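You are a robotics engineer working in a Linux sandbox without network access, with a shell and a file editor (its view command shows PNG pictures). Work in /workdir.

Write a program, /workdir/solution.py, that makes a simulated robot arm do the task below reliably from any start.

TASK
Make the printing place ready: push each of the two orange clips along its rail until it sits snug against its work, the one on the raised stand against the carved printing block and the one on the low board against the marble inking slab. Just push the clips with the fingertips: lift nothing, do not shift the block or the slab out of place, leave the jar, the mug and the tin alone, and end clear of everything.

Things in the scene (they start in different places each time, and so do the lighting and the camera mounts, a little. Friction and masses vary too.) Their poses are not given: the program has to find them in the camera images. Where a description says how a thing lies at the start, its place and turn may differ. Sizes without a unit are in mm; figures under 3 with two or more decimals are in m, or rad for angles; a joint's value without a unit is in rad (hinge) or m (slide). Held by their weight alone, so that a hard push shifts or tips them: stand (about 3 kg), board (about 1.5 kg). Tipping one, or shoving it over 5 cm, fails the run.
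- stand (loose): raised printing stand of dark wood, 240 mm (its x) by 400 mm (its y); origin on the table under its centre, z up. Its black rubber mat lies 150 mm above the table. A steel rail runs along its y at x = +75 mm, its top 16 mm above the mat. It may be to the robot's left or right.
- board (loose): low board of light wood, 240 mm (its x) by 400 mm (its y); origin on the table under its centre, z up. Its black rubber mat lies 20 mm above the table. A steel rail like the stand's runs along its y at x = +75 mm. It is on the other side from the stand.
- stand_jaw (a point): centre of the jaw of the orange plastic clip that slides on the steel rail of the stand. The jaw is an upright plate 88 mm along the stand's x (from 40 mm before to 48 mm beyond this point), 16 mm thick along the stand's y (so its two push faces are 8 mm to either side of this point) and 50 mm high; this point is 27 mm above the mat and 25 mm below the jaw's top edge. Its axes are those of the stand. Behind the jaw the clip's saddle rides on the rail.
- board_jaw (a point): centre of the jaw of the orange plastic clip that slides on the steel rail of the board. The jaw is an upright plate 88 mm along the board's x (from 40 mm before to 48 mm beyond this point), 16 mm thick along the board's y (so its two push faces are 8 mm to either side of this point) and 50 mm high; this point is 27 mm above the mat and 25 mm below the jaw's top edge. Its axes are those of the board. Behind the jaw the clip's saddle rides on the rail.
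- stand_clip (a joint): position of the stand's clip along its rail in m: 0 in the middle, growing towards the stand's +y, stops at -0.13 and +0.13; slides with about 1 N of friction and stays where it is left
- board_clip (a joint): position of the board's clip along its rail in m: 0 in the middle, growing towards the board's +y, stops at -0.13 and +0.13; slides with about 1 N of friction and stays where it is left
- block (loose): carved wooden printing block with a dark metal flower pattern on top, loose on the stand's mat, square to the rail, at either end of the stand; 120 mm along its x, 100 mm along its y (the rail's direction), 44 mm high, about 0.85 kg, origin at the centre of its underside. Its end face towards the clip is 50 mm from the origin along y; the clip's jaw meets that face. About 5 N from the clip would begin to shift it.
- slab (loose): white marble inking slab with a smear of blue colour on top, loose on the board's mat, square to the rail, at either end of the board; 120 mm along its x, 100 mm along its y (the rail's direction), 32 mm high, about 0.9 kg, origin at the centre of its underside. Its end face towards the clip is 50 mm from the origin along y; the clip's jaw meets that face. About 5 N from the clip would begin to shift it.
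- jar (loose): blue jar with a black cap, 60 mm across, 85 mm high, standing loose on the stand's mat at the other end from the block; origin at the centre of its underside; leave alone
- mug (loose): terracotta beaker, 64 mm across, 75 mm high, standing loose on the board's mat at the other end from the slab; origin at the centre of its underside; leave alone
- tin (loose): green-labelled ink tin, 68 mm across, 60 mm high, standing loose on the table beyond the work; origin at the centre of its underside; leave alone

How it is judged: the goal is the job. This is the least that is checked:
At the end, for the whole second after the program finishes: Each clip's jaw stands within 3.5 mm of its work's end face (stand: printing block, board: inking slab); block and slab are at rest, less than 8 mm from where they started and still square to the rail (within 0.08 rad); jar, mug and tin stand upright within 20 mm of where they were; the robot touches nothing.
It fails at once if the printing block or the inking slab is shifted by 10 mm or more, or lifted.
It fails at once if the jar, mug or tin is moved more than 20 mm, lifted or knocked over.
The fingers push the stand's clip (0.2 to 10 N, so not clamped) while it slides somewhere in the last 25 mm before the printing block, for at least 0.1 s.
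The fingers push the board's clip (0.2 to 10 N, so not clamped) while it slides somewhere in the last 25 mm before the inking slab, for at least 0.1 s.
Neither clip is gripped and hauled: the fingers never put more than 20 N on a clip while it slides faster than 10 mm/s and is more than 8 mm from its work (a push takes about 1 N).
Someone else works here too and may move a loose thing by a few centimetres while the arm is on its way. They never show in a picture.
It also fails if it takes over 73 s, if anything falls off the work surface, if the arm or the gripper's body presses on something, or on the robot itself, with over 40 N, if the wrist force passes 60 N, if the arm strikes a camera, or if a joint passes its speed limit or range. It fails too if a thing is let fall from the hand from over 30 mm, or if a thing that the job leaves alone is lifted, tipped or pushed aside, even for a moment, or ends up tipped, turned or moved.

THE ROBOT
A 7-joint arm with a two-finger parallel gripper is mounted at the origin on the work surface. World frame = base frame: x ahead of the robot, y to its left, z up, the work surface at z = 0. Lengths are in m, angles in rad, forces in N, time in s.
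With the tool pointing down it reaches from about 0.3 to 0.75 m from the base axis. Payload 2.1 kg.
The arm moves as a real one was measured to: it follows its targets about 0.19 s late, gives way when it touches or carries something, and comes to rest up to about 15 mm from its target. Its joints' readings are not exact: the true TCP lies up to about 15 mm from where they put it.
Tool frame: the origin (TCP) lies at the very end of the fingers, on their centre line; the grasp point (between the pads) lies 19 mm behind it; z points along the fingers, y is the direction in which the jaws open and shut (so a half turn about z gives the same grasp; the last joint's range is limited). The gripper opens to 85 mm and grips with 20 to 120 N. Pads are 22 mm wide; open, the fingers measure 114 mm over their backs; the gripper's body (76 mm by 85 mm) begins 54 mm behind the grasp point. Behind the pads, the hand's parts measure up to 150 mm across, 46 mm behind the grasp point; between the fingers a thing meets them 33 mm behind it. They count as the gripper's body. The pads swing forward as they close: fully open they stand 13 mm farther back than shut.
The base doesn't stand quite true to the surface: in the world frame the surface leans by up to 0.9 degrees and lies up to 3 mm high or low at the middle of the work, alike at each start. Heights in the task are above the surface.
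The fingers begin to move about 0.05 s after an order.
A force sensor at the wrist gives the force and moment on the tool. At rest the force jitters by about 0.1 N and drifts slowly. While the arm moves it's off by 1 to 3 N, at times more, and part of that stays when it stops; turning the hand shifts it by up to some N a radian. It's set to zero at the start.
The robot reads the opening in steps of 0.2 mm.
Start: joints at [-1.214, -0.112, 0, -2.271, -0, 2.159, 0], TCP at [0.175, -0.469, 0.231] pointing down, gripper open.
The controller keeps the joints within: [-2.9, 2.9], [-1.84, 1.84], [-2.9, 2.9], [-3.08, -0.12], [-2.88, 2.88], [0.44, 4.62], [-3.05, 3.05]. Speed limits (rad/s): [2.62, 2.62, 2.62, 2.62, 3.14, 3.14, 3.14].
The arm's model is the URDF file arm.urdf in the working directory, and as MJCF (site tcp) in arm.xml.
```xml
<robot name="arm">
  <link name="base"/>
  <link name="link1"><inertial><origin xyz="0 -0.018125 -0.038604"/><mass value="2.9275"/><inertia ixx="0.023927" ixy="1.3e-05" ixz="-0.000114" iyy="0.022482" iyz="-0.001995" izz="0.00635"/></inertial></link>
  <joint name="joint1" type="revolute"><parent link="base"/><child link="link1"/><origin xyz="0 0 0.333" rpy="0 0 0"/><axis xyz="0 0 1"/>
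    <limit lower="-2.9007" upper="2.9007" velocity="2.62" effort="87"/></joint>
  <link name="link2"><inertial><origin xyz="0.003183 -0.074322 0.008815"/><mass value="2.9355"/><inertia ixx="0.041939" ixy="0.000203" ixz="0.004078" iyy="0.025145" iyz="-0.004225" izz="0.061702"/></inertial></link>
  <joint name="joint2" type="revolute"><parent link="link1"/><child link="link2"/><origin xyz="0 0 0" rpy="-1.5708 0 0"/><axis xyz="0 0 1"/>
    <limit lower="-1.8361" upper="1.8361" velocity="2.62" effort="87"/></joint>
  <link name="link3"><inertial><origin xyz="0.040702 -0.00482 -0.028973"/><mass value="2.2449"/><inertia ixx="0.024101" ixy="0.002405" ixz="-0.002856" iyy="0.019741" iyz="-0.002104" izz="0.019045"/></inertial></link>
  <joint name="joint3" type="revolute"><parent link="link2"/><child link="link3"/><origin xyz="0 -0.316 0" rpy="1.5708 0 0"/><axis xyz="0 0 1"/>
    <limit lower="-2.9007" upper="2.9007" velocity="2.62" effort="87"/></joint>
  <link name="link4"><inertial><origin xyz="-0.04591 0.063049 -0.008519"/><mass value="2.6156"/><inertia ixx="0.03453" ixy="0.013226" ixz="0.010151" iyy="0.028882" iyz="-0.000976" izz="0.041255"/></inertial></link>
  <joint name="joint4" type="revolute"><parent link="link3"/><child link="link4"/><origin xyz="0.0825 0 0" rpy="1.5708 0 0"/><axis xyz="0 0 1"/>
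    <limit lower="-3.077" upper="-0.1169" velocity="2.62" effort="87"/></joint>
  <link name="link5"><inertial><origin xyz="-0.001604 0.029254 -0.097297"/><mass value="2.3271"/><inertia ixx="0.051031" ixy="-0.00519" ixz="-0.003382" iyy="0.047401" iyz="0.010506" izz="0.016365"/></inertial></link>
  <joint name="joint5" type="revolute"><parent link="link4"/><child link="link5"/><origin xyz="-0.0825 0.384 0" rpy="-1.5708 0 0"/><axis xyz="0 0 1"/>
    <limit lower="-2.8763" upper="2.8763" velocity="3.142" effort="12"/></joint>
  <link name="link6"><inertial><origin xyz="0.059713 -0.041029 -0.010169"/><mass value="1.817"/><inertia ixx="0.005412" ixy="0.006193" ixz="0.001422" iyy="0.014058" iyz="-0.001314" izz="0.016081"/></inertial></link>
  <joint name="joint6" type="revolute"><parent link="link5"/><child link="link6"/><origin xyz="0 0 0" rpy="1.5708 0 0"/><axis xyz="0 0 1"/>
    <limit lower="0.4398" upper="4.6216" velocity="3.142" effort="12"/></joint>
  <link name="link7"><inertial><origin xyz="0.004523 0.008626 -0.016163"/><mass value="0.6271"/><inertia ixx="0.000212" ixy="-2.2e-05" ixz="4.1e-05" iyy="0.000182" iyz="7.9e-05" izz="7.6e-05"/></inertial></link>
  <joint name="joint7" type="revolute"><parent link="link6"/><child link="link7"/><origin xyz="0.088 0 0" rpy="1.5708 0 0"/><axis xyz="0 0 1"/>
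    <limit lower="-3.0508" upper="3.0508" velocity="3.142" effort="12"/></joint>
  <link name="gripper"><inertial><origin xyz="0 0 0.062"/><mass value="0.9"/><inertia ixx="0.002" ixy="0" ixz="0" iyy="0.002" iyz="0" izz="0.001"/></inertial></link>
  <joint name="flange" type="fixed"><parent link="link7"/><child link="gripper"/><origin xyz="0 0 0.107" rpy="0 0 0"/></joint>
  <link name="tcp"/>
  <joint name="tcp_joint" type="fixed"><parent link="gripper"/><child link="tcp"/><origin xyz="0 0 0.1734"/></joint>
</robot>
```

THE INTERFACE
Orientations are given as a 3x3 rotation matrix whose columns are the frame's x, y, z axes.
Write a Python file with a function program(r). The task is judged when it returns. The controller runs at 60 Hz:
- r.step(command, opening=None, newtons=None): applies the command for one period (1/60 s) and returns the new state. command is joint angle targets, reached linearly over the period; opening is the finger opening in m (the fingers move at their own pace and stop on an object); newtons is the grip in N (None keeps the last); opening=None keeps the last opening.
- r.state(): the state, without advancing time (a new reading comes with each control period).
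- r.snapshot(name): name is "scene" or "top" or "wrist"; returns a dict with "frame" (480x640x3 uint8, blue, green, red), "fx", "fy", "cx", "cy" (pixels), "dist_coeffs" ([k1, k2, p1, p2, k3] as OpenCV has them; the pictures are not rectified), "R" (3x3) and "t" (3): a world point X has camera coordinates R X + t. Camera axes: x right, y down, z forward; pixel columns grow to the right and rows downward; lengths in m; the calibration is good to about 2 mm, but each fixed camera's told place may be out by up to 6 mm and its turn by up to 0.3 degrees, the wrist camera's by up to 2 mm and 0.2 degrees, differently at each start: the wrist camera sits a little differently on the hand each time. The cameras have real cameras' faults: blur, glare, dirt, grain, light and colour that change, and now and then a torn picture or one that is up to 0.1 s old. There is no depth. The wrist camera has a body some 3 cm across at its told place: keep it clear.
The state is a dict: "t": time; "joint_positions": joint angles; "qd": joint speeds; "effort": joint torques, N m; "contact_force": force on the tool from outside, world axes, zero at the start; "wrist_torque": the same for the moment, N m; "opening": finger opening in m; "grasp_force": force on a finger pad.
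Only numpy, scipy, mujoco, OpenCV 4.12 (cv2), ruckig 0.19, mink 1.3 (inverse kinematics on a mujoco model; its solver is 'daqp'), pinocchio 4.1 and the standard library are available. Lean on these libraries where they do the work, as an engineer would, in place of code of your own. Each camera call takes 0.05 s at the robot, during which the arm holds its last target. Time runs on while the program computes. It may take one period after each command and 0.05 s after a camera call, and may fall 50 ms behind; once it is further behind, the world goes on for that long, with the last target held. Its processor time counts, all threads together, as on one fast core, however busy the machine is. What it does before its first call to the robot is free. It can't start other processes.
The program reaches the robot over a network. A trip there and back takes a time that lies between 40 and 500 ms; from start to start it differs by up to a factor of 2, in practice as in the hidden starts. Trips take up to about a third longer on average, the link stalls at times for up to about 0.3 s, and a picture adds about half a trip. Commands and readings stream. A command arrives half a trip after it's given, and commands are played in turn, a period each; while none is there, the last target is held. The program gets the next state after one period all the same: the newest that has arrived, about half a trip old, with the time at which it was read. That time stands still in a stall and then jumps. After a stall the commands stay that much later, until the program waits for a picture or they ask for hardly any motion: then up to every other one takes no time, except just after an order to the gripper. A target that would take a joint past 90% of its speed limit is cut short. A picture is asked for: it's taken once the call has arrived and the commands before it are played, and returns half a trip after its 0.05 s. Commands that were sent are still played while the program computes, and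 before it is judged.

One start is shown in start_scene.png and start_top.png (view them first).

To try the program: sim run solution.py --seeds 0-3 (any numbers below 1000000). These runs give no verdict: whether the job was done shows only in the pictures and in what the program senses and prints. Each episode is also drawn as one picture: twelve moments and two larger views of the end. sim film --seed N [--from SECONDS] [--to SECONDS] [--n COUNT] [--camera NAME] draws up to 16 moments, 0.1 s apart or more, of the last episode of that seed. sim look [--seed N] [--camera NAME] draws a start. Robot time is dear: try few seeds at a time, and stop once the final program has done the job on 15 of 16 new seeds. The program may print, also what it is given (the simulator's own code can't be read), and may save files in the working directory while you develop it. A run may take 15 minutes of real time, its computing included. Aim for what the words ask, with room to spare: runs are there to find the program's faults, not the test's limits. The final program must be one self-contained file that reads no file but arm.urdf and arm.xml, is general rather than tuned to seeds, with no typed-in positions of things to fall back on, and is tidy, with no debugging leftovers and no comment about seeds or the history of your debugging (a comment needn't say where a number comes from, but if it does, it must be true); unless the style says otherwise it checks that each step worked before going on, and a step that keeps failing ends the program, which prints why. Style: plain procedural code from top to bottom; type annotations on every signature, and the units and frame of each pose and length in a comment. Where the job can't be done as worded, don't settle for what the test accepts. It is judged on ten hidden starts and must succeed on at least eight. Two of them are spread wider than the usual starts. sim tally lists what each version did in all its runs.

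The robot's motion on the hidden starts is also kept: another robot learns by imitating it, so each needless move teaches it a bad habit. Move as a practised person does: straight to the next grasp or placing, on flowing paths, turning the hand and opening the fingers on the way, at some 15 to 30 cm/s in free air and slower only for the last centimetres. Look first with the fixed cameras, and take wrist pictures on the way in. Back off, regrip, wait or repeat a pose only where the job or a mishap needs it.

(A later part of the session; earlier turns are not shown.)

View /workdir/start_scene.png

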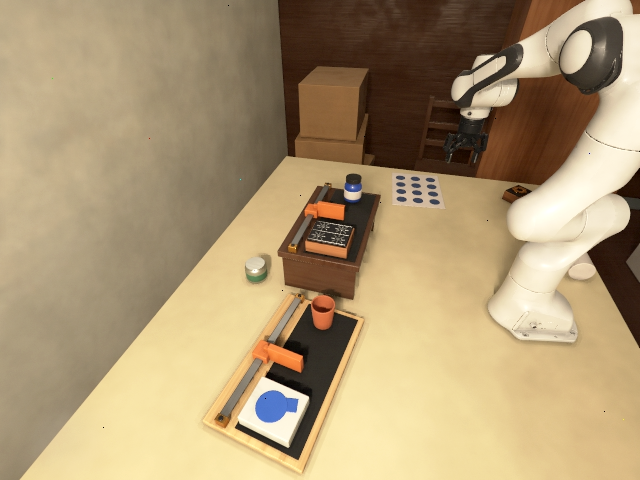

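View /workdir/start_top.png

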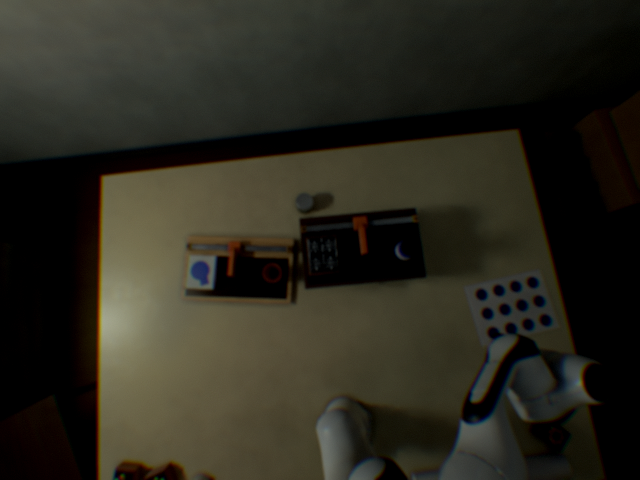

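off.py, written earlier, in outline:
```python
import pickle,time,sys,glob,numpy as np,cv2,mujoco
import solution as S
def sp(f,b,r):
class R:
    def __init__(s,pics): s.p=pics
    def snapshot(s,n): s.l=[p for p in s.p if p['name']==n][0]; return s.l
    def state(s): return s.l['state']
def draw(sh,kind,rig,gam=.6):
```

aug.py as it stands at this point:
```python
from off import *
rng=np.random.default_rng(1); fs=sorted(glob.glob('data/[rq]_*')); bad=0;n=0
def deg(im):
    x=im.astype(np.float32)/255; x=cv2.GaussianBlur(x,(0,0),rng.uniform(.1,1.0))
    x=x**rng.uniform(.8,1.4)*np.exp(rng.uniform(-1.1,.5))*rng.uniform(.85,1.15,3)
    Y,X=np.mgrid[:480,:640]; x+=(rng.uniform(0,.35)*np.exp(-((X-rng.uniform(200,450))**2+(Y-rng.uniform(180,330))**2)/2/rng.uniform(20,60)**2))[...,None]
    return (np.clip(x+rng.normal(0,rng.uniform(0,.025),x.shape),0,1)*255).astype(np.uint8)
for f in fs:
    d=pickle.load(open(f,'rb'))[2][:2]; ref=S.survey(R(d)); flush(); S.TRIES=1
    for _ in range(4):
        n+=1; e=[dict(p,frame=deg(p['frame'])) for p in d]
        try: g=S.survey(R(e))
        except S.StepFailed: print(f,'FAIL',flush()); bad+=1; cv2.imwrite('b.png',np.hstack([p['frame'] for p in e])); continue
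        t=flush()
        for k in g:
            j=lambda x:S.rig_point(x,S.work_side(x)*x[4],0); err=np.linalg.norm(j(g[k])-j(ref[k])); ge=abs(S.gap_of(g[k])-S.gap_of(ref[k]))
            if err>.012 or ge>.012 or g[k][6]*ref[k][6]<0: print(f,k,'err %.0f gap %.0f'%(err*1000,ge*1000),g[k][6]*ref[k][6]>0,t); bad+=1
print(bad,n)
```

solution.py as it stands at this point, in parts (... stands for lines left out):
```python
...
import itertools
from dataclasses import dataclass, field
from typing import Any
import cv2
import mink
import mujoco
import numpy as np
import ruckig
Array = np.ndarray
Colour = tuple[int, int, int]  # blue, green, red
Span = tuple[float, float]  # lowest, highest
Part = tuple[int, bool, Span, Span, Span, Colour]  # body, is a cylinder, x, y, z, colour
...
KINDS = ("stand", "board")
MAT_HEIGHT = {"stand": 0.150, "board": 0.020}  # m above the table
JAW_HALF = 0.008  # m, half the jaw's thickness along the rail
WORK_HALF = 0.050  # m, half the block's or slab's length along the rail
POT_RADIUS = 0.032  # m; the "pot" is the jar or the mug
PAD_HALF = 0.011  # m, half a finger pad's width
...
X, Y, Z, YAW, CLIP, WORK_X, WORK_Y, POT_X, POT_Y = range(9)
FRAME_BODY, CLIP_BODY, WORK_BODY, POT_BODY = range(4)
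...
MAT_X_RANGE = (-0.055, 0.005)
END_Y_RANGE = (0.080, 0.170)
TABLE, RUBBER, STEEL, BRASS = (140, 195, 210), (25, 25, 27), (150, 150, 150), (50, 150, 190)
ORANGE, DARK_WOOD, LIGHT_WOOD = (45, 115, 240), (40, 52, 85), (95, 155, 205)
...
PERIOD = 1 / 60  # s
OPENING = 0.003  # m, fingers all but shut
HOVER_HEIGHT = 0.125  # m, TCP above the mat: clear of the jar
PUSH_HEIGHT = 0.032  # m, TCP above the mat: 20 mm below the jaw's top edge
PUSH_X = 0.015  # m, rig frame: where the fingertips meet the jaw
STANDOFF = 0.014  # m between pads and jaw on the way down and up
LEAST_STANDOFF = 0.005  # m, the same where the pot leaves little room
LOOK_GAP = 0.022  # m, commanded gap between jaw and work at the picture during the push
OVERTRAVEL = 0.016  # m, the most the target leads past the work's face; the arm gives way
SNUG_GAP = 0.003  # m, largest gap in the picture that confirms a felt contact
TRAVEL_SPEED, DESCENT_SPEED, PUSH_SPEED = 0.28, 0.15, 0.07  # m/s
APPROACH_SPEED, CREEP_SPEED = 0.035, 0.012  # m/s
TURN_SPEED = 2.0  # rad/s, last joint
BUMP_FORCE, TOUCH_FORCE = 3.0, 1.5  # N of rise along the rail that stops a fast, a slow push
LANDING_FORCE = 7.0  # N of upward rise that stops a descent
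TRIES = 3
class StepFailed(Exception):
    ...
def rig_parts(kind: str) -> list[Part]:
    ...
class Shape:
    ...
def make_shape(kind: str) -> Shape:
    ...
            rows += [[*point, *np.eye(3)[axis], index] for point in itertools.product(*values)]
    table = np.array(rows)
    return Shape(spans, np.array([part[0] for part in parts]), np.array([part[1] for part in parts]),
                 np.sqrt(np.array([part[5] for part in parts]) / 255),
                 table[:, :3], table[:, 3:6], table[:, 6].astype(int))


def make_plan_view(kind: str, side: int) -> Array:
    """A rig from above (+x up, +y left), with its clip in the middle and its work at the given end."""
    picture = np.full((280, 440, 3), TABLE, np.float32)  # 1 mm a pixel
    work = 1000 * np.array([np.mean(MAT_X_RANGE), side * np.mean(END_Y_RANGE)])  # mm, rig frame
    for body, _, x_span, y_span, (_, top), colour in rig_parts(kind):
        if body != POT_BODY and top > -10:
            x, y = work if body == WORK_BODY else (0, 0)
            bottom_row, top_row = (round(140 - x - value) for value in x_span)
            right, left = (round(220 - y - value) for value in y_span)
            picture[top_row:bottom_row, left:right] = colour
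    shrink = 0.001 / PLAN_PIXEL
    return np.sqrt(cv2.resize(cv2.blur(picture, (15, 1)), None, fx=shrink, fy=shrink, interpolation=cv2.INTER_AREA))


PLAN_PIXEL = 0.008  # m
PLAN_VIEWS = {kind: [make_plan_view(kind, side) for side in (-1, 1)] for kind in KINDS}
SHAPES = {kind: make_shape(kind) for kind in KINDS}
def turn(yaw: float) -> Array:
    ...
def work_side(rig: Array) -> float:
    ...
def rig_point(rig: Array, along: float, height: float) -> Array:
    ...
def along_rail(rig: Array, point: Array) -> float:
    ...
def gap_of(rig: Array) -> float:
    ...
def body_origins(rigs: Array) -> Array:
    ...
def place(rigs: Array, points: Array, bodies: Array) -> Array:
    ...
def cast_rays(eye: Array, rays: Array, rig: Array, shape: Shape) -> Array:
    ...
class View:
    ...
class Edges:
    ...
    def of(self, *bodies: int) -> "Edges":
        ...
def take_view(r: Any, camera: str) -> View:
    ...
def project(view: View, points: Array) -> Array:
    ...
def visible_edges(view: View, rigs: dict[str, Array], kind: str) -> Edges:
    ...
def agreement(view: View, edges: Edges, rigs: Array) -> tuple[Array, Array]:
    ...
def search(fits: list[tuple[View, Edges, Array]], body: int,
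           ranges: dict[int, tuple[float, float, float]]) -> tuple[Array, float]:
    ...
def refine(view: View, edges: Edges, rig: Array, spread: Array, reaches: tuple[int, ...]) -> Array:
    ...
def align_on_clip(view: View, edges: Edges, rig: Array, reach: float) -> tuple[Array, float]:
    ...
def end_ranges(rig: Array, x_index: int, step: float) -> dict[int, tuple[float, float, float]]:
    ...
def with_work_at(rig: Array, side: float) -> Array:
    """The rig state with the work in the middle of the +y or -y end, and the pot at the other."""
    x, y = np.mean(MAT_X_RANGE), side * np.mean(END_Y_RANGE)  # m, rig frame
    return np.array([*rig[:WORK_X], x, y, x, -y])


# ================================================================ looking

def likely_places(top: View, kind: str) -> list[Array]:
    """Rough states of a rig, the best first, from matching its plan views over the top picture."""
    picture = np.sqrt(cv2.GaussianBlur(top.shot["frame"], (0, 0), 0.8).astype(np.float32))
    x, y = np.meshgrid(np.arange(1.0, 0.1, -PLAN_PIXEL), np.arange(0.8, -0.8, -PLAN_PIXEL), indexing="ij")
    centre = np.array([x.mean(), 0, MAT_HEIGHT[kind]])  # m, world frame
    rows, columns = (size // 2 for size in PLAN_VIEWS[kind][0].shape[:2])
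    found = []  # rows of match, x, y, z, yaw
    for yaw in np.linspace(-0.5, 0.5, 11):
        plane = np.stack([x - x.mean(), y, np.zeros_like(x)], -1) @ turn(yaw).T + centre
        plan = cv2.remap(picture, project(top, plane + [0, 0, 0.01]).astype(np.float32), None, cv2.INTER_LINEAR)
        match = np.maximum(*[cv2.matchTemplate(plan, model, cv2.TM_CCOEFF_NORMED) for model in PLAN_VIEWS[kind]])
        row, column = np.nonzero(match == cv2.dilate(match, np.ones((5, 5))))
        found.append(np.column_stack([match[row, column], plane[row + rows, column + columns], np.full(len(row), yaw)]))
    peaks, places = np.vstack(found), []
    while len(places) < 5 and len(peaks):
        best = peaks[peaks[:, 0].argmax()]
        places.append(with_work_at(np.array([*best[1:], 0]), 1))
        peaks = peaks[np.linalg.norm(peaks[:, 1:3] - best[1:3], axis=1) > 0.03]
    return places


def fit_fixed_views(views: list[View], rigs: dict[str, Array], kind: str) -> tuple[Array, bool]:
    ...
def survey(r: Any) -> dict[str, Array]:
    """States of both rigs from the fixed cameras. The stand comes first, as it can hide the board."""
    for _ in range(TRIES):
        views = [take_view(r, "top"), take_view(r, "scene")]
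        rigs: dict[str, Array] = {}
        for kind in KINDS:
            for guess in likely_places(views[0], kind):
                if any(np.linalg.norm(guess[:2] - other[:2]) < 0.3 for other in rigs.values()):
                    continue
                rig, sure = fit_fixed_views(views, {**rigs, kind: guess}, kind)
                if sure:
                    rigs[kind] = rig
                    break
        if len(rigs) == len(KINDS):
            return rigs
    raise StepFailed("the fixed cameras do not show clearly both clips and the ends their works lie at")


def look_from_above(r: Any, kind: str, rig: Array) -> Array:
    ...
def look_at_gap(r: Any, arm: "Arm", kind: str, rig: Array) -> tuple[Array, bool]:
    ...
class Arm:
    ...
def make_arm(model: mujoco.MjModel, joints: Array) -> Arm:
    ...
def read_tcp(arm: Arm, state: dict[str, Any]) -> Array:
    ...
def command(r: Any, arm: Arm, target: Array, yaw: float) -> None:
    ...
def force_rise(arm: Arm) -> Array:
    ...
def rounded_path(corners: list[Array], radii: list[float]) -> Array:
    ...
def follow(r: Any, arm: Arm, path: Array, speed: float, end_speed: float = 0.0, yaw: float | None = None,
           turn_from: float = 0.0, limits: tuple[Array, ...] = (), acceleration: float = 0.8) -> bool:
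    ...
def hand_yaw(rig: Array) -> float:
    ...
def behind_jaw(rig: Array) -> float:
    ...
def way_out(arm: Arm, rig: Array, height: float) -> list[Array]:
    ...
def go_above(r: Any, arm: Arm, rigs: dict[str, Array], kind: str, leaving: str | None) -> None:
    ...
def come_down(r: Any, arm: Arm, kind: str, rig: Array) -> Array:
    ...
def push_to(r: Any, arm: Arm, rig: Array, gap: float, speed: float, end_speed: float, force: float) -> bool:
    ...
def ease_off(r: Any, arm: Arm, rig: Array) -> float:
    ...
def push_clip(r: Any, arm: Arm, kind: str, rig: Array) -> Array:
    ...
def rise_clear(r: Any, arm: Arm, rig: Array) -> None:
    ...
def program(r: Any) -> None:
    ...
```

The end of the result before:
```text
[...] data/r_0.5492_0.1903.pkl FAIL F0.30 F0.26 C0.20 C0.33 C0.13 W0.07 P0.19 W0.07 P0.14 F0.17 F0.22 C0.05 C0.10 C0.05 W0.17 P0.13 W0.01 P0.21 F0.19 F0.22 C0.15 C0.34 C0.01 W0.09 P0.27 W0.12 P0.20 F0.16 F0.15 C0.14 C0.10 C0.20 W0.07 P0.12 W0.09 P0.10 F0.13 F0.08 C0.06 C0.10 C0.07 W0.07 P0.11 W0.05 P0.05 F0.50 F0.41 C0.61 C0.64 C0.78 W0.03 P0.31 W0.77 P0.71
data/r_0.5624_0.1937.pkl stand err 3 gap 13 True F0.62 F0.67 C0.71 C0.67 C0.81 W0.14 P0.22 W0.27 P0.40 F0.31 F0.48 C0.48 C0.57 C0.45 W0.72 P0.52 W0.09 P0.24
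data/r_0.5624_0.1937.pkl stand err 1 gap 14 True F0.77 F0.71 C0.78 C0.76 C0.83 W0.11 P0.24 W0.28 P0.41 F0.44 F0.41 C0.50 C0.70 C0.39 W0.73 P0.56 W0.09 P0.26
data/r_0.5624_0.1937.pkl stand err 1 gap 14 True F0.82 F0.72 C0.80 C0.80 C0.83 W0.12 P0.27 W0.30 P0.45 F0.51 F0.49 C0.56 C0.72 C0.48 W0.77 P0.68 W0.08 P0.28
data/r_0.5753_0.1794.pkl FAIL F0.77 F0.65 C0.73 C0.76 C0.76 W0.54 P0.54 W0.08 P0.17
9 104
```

```bash
cd /workdir; export OMP_NUM_THREADS=1; python -c "
from off import *
ims=[]
for k in('r_0.5492','q_0.5590'):
    d=pickle.load(open(glob.glob('data/'+k+'*')[0],'rb'))[2]; ims.append(np.hstack([d[0]['frame'],d[1]['frame']]))
cv2.imwrite('a.png',np.vstack(ims+[cv2.imread('b.png')]))
for f in sorted(glob.glob('data/[rq]_*')):
    d=pickle.load(open(f,'rb'))[2][:2]; ref=S.survey(R(d)); o=[]
    for n in('top','scene'):
        v=S.take_view(R(d),n)
        for k in ref:
            e=[np.linalg.norm(p[:2]-ref[k][:2])*1000 for p in S.likely_places(v,k)]; j=int(np.argmin(e)); o.append('%s %s #%d %3.0f'%(n,k,j,e[j]))
    print(f[5:13],' | '.join(o))
"
```

View /workdir/a.png

```text
q_0.5374 top stand #0  12 | top board #0   9 | scene stand #0  13 | scene board #0  14
q_0.5454 top stand #0   4 | top board #0   5 | scene stand #2  12 | scene board #0 160
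q_0.5578 top stand #0   4 | top board #0   8 | scene stand #0   5 | scene board #0   5
q_0.5584 top stand #0   8 | top board #0   7 | scene stand #2  18 | scene board #0  12
q_0.5588 top stand #0   2 | top board #0   6 | scene stand #4   7 | scene board #0   6
q_0.5590 top stand #0   8 | top board #0  20 | scene stand #1  10 | scene board #0  18
q_0.5600 top stand #0   6 | top board #0   7 | scene stand #0  19 | scene board #0  16
q_0.5631 top stand #0  10 | top board #0   6 | scene stand #4  10 | scene board #0   6
q_0.5648 top stand #0   6 | top board #0   2 | scene stand #0   6 | scene board #0  27
q_0.5650 top stand #0  14 | top board #0   9 | scene stand #4  11 | scene board #0   5
q_0.5658 top stand #0   4 | top board #0   8 | scene stand #3 133 | scene board #0   5
q_0.5687 top stand #0   8 | top board #0   6 | scene stand #3  58 | scene board #0  14
q_0.5721 top stand #0   7 | top board #0   8 | scene stand #0  15 | scene board #1  10
q_0.5773 top stand #0   9 | top board #0   6 | scene stand #1 168 | scene board #0  13
q_0.5812 top stand #0   2 | top board #0   3 | scene stand #4   7 | scene board #0   3
q_0.5845 top stand #0   8 | top board #0   8 | scene stand #4  23 | scene board #0   8
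r_0.5492 top stand #1   1 | top board #0   7 | scene stand #0   1 | scene board #1  27
r_0.5604 top stand #0   4 | top board #0   4 | scene stand #0   4 | scene board #0   4
r_0.5620 top stand #0   8 | top board #0  12 | scene stand #3  21 | scene board #0  10
r_0.5624 top stand #0   3 | top board #0   8 | scene stand #2   3 | scene board #0   3
r_0.5654 top stand #0   4 | top board #0   6 | scene stand #0   8 | scene board #1   5
r_0.5681 top stand #0   9 | top board #0  12 | scene stand #4 177 | scene board #0   4
r_0.5705 top stand #0   3 | top board #0  10 | scene stand #0 187 | scene board #0   8
r_0.5753 top stand #0   9 | top board #0  10 | scene stand #0  15 | scene board #0   8
r_0.5773 top stand #0   6 | top board #1  10 | scene stand #0  20 | scene board #0  14
r_0.5805 top stand #0   2 | top board #0   4 | scene stand #1   2 | scene board #0  13
```

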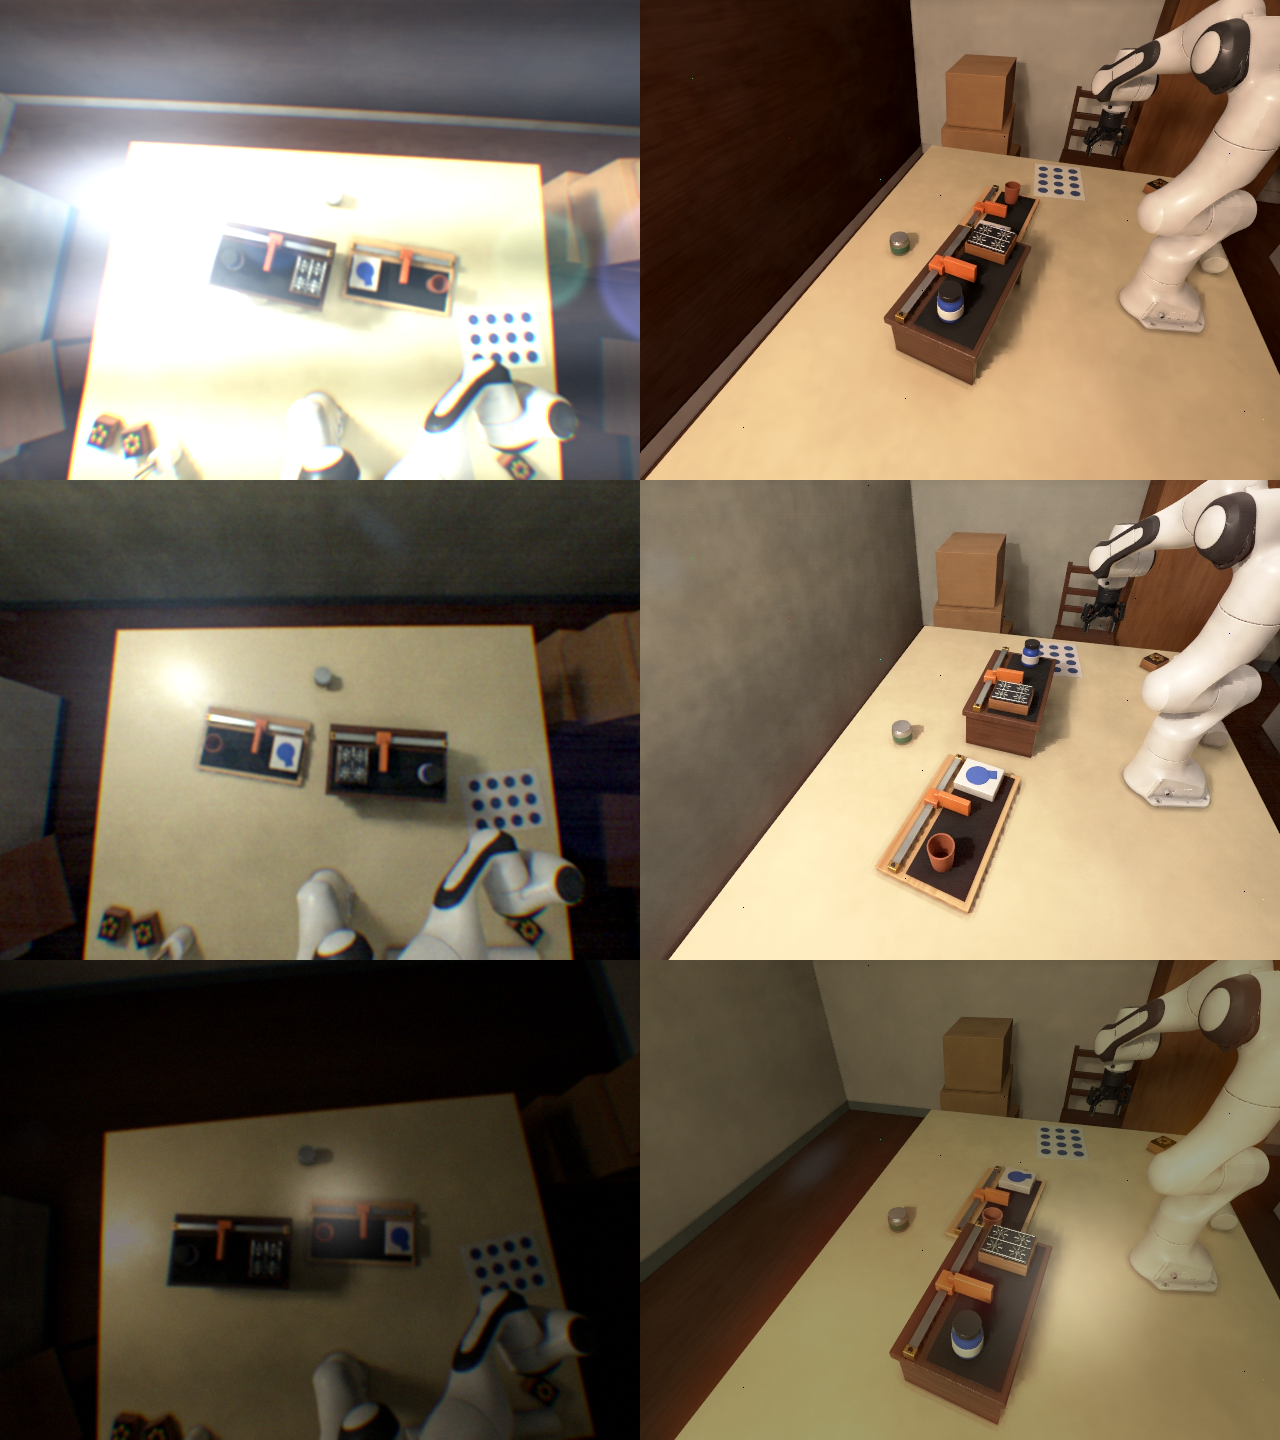

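```bash
cd /workdir; export OMP_NUM_THREADS=1; python - <<'E'
s=open('solution.py').read()
s=s.replace('''def make_plan_view(''','''def detail(picture: Array) -> Array:
    """A plan view without its slow changes, such as glare, and with evened-out contrast."""
    fine = picture - cv2.GaussianBlur(picture, (0, 0), HP)
    return fine / np.sqrt(cv2.GaussianBlur((fine ** 2).mean(2), (0, 0), 2 * HP) + EPS ** 2)[..., None]


HP, EPS = 2.5, 0.5


def make_plan_view(''')
s=s.replace('''    return np.sqrt(cv2.resize(cv2.blur(picture, (15, 1)), None, fx=shrink, fy=shrink, interpolation=cv2.INTER_AREA))''','''    plan = cv2.resize(cv2.blur(picture, (15, 5)), None, fx=shrink, fy=shrink, interpolation=cv2.INTER_AREA)
    return detail(np.sqrt(plan))''')
s=s.replace('''        match = np.maximum(*[cv2.matchTemplate(plan,''','''        plan = detail(plan)
        match = np.maximum(*[cv2.matchTemplate(plan,''')
open('solution.py','w').write(s)
E
cat > rank.py <<'E'
from off import *
exec(open('aug.py').read().split('for f in fs')[0])
det=S.detail; D=[]; S.detail=lambda p:p; S.PLAN_VIEWS={k:[S.make_plan_view(k,s) for s in(-1,1)] for k in S.KINDS}
for f in fs:
    d=pickle.load(open(f,'rb'))[2][:2]; ref=S.survey(R(d))
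    for j in range(2): D.append((ref,[S.take_view(R([dict(p,frame=deg(p['frame'])) if j else p]),p['name']) for p in d]))
for hp,eps in[(0,0),(2.5,.5),(2.5,50),(4,.5),(4,50),(1.5,.5)]:
    S.HP,S.EPS=hp,eps; S.detail=det if hp else (lambda p:p); S.PLAN_VIEWS={k:[S.make_plan_view(k,s) for s in(-1,1)] for k in S.KINDS}
    for vi in(0,1):
        o=[]
        for k in S.KINDS:
            rk=[([j for j,p in enumerate(S.likely_places(v[vi],k)) if np.linalg.norm(p[:2]-ref[k][:2])<.028 and abs(p[3]-ref[k][3])<.11]+[5])[0] for ref,v in D]
            o.append(np.bincount(rk,minlength=6))
        print(hp,eps,vi,*o)
E
python rank.py
```

```text
0 0 0 [48  3  0  0  0  1] [49  3  0  0  0  0]
0 0 1 [15  6  4  3  7 17] [40  5  1  0  0  6]
2.5 0.5 0 [52  0  0  0  0  0] [52  0  0  0  0  0]
2.5 0.5 1 [26  1  0  1  2 22] [47  2  2  0  0  1]
2.5 50 0 [52  0  0  0  0  0] [52  0  0  0  0  0]
2.5 50 1 [18  1  1  0  4 28] [45  2  2  0  0  3]
4 0.5 0 [52  0  0  0  0  0] [52  0  0  0  0  0]
4 0.5 1 [28  3  2  1  0 18] [46  0  0  1  0  5]
4 50 0 [52  0  0  0  0  0] [52  0  0  0  0  0]
4 50 1 [17  8  2  2  1 22] [47  0  0  2  0  3]
1.5 0.5 0 [52  0  0  0  0  0] [51  0  1  0  0  0]
1.5 0.5 1 [20  2  3  1  1 25] [45  7  0  0  0  0]
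```

```bash
cd /workdir; export OMP_NUM_THREADS=1; python - <<'E'
s=open('solution.py').read()
s=s.replace('''(0, 0), HP)''','''(0, 0), 3)''').replace("2 * HP) + EPS ** 2)","6) + 0.25)").replace("HP, EPS = 2.5, 0.5\n\n\n","")
s=s.replace("for guess in likely_places(views[0], kind):","for guess in (guess for view in views for guess in likely_places(view, kind)):")
s=s.replace("def likely_places(top: View","def likely_places(view: View").replace("over the top picture","over a picture").replace('cv2.GaussianBlur(top.shot','cv2.GaussianBlur(view.shot').replace("project(top, plane","project(view, plane")
open('solution.py','w').write(s)
E
python aug.py | cut -c1-150; python -c "
from off import *
ims=[]
for f in sorted(glob.glob('data/r_*')):
    d=pickle.load(open(f,'rb'))[2]; a,b=[cv2.cvtColor(p['frame'],6).astype(np.float32) for p in(d[1],d[-1])]
    ims.append(np.clip(np.dstack([a,a,b*np.median(a)/np.median(b)]),0,255).astype(np.uint8)[120:460,170:480])
cv2.imwrite('a.png',cv2.resize(np.vstack([np.hstack(ims[:5]),np.hstack(ims[5:10])]),None,fx=1.2,fy=1.2))"
```

View /workdir/a.png

```text
data/q_0.5631_0.2322.pkl stand err 6 gap 12 True F0.75 F0.60 C0.61 C0.75 C0.50 W0.16 P0.18 W0.33 P0.63 F0.46 F0.56 C0.34 C0.50 C0.67 W0.88 P0.54 W0.06
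data/q_0.5631_0.2322.pkl stand err 6 gap 14 True F0.79 F0.72 C0.61 C0.71 C0.58 W0.20 P0.23 W0.42 P0.69 F0.51 F0.60 C0.39 C0.48 C0.72 W0.90 P0.57 W0.14
data/r_0.5624_0.1937.pkl stand err 3 gap 13 True F0.62 F0.67 C0.71 C0.67 C0.81 W0.14 P0.22 W0.27 P0.40 F0.31 F0.48 C0.48 C0.57 C0.45 W0.72 P0.52 W0.09
data/r_0.5624_0.1937.pkl stand err 1 gap 14 True F0.77 F0.72 C0.78 C0.76 C0.83 W0.11 P0.24 W0.27 P0.41 F0.44 F0.40 C0.50 C0.70 C0.39 W0.73 P0.56 W0.08
data/r_0.5624_0.1937.pkl stand err 1 gap 14 True F0.82 F0.72 C0.80 C0.79 C0.83 W0.12 P0.27 W0.29 P0.45 F0.51 F0.49 C0.56 C0.72 C0.48 W0.77 P0.68 W0.08
5 104
```

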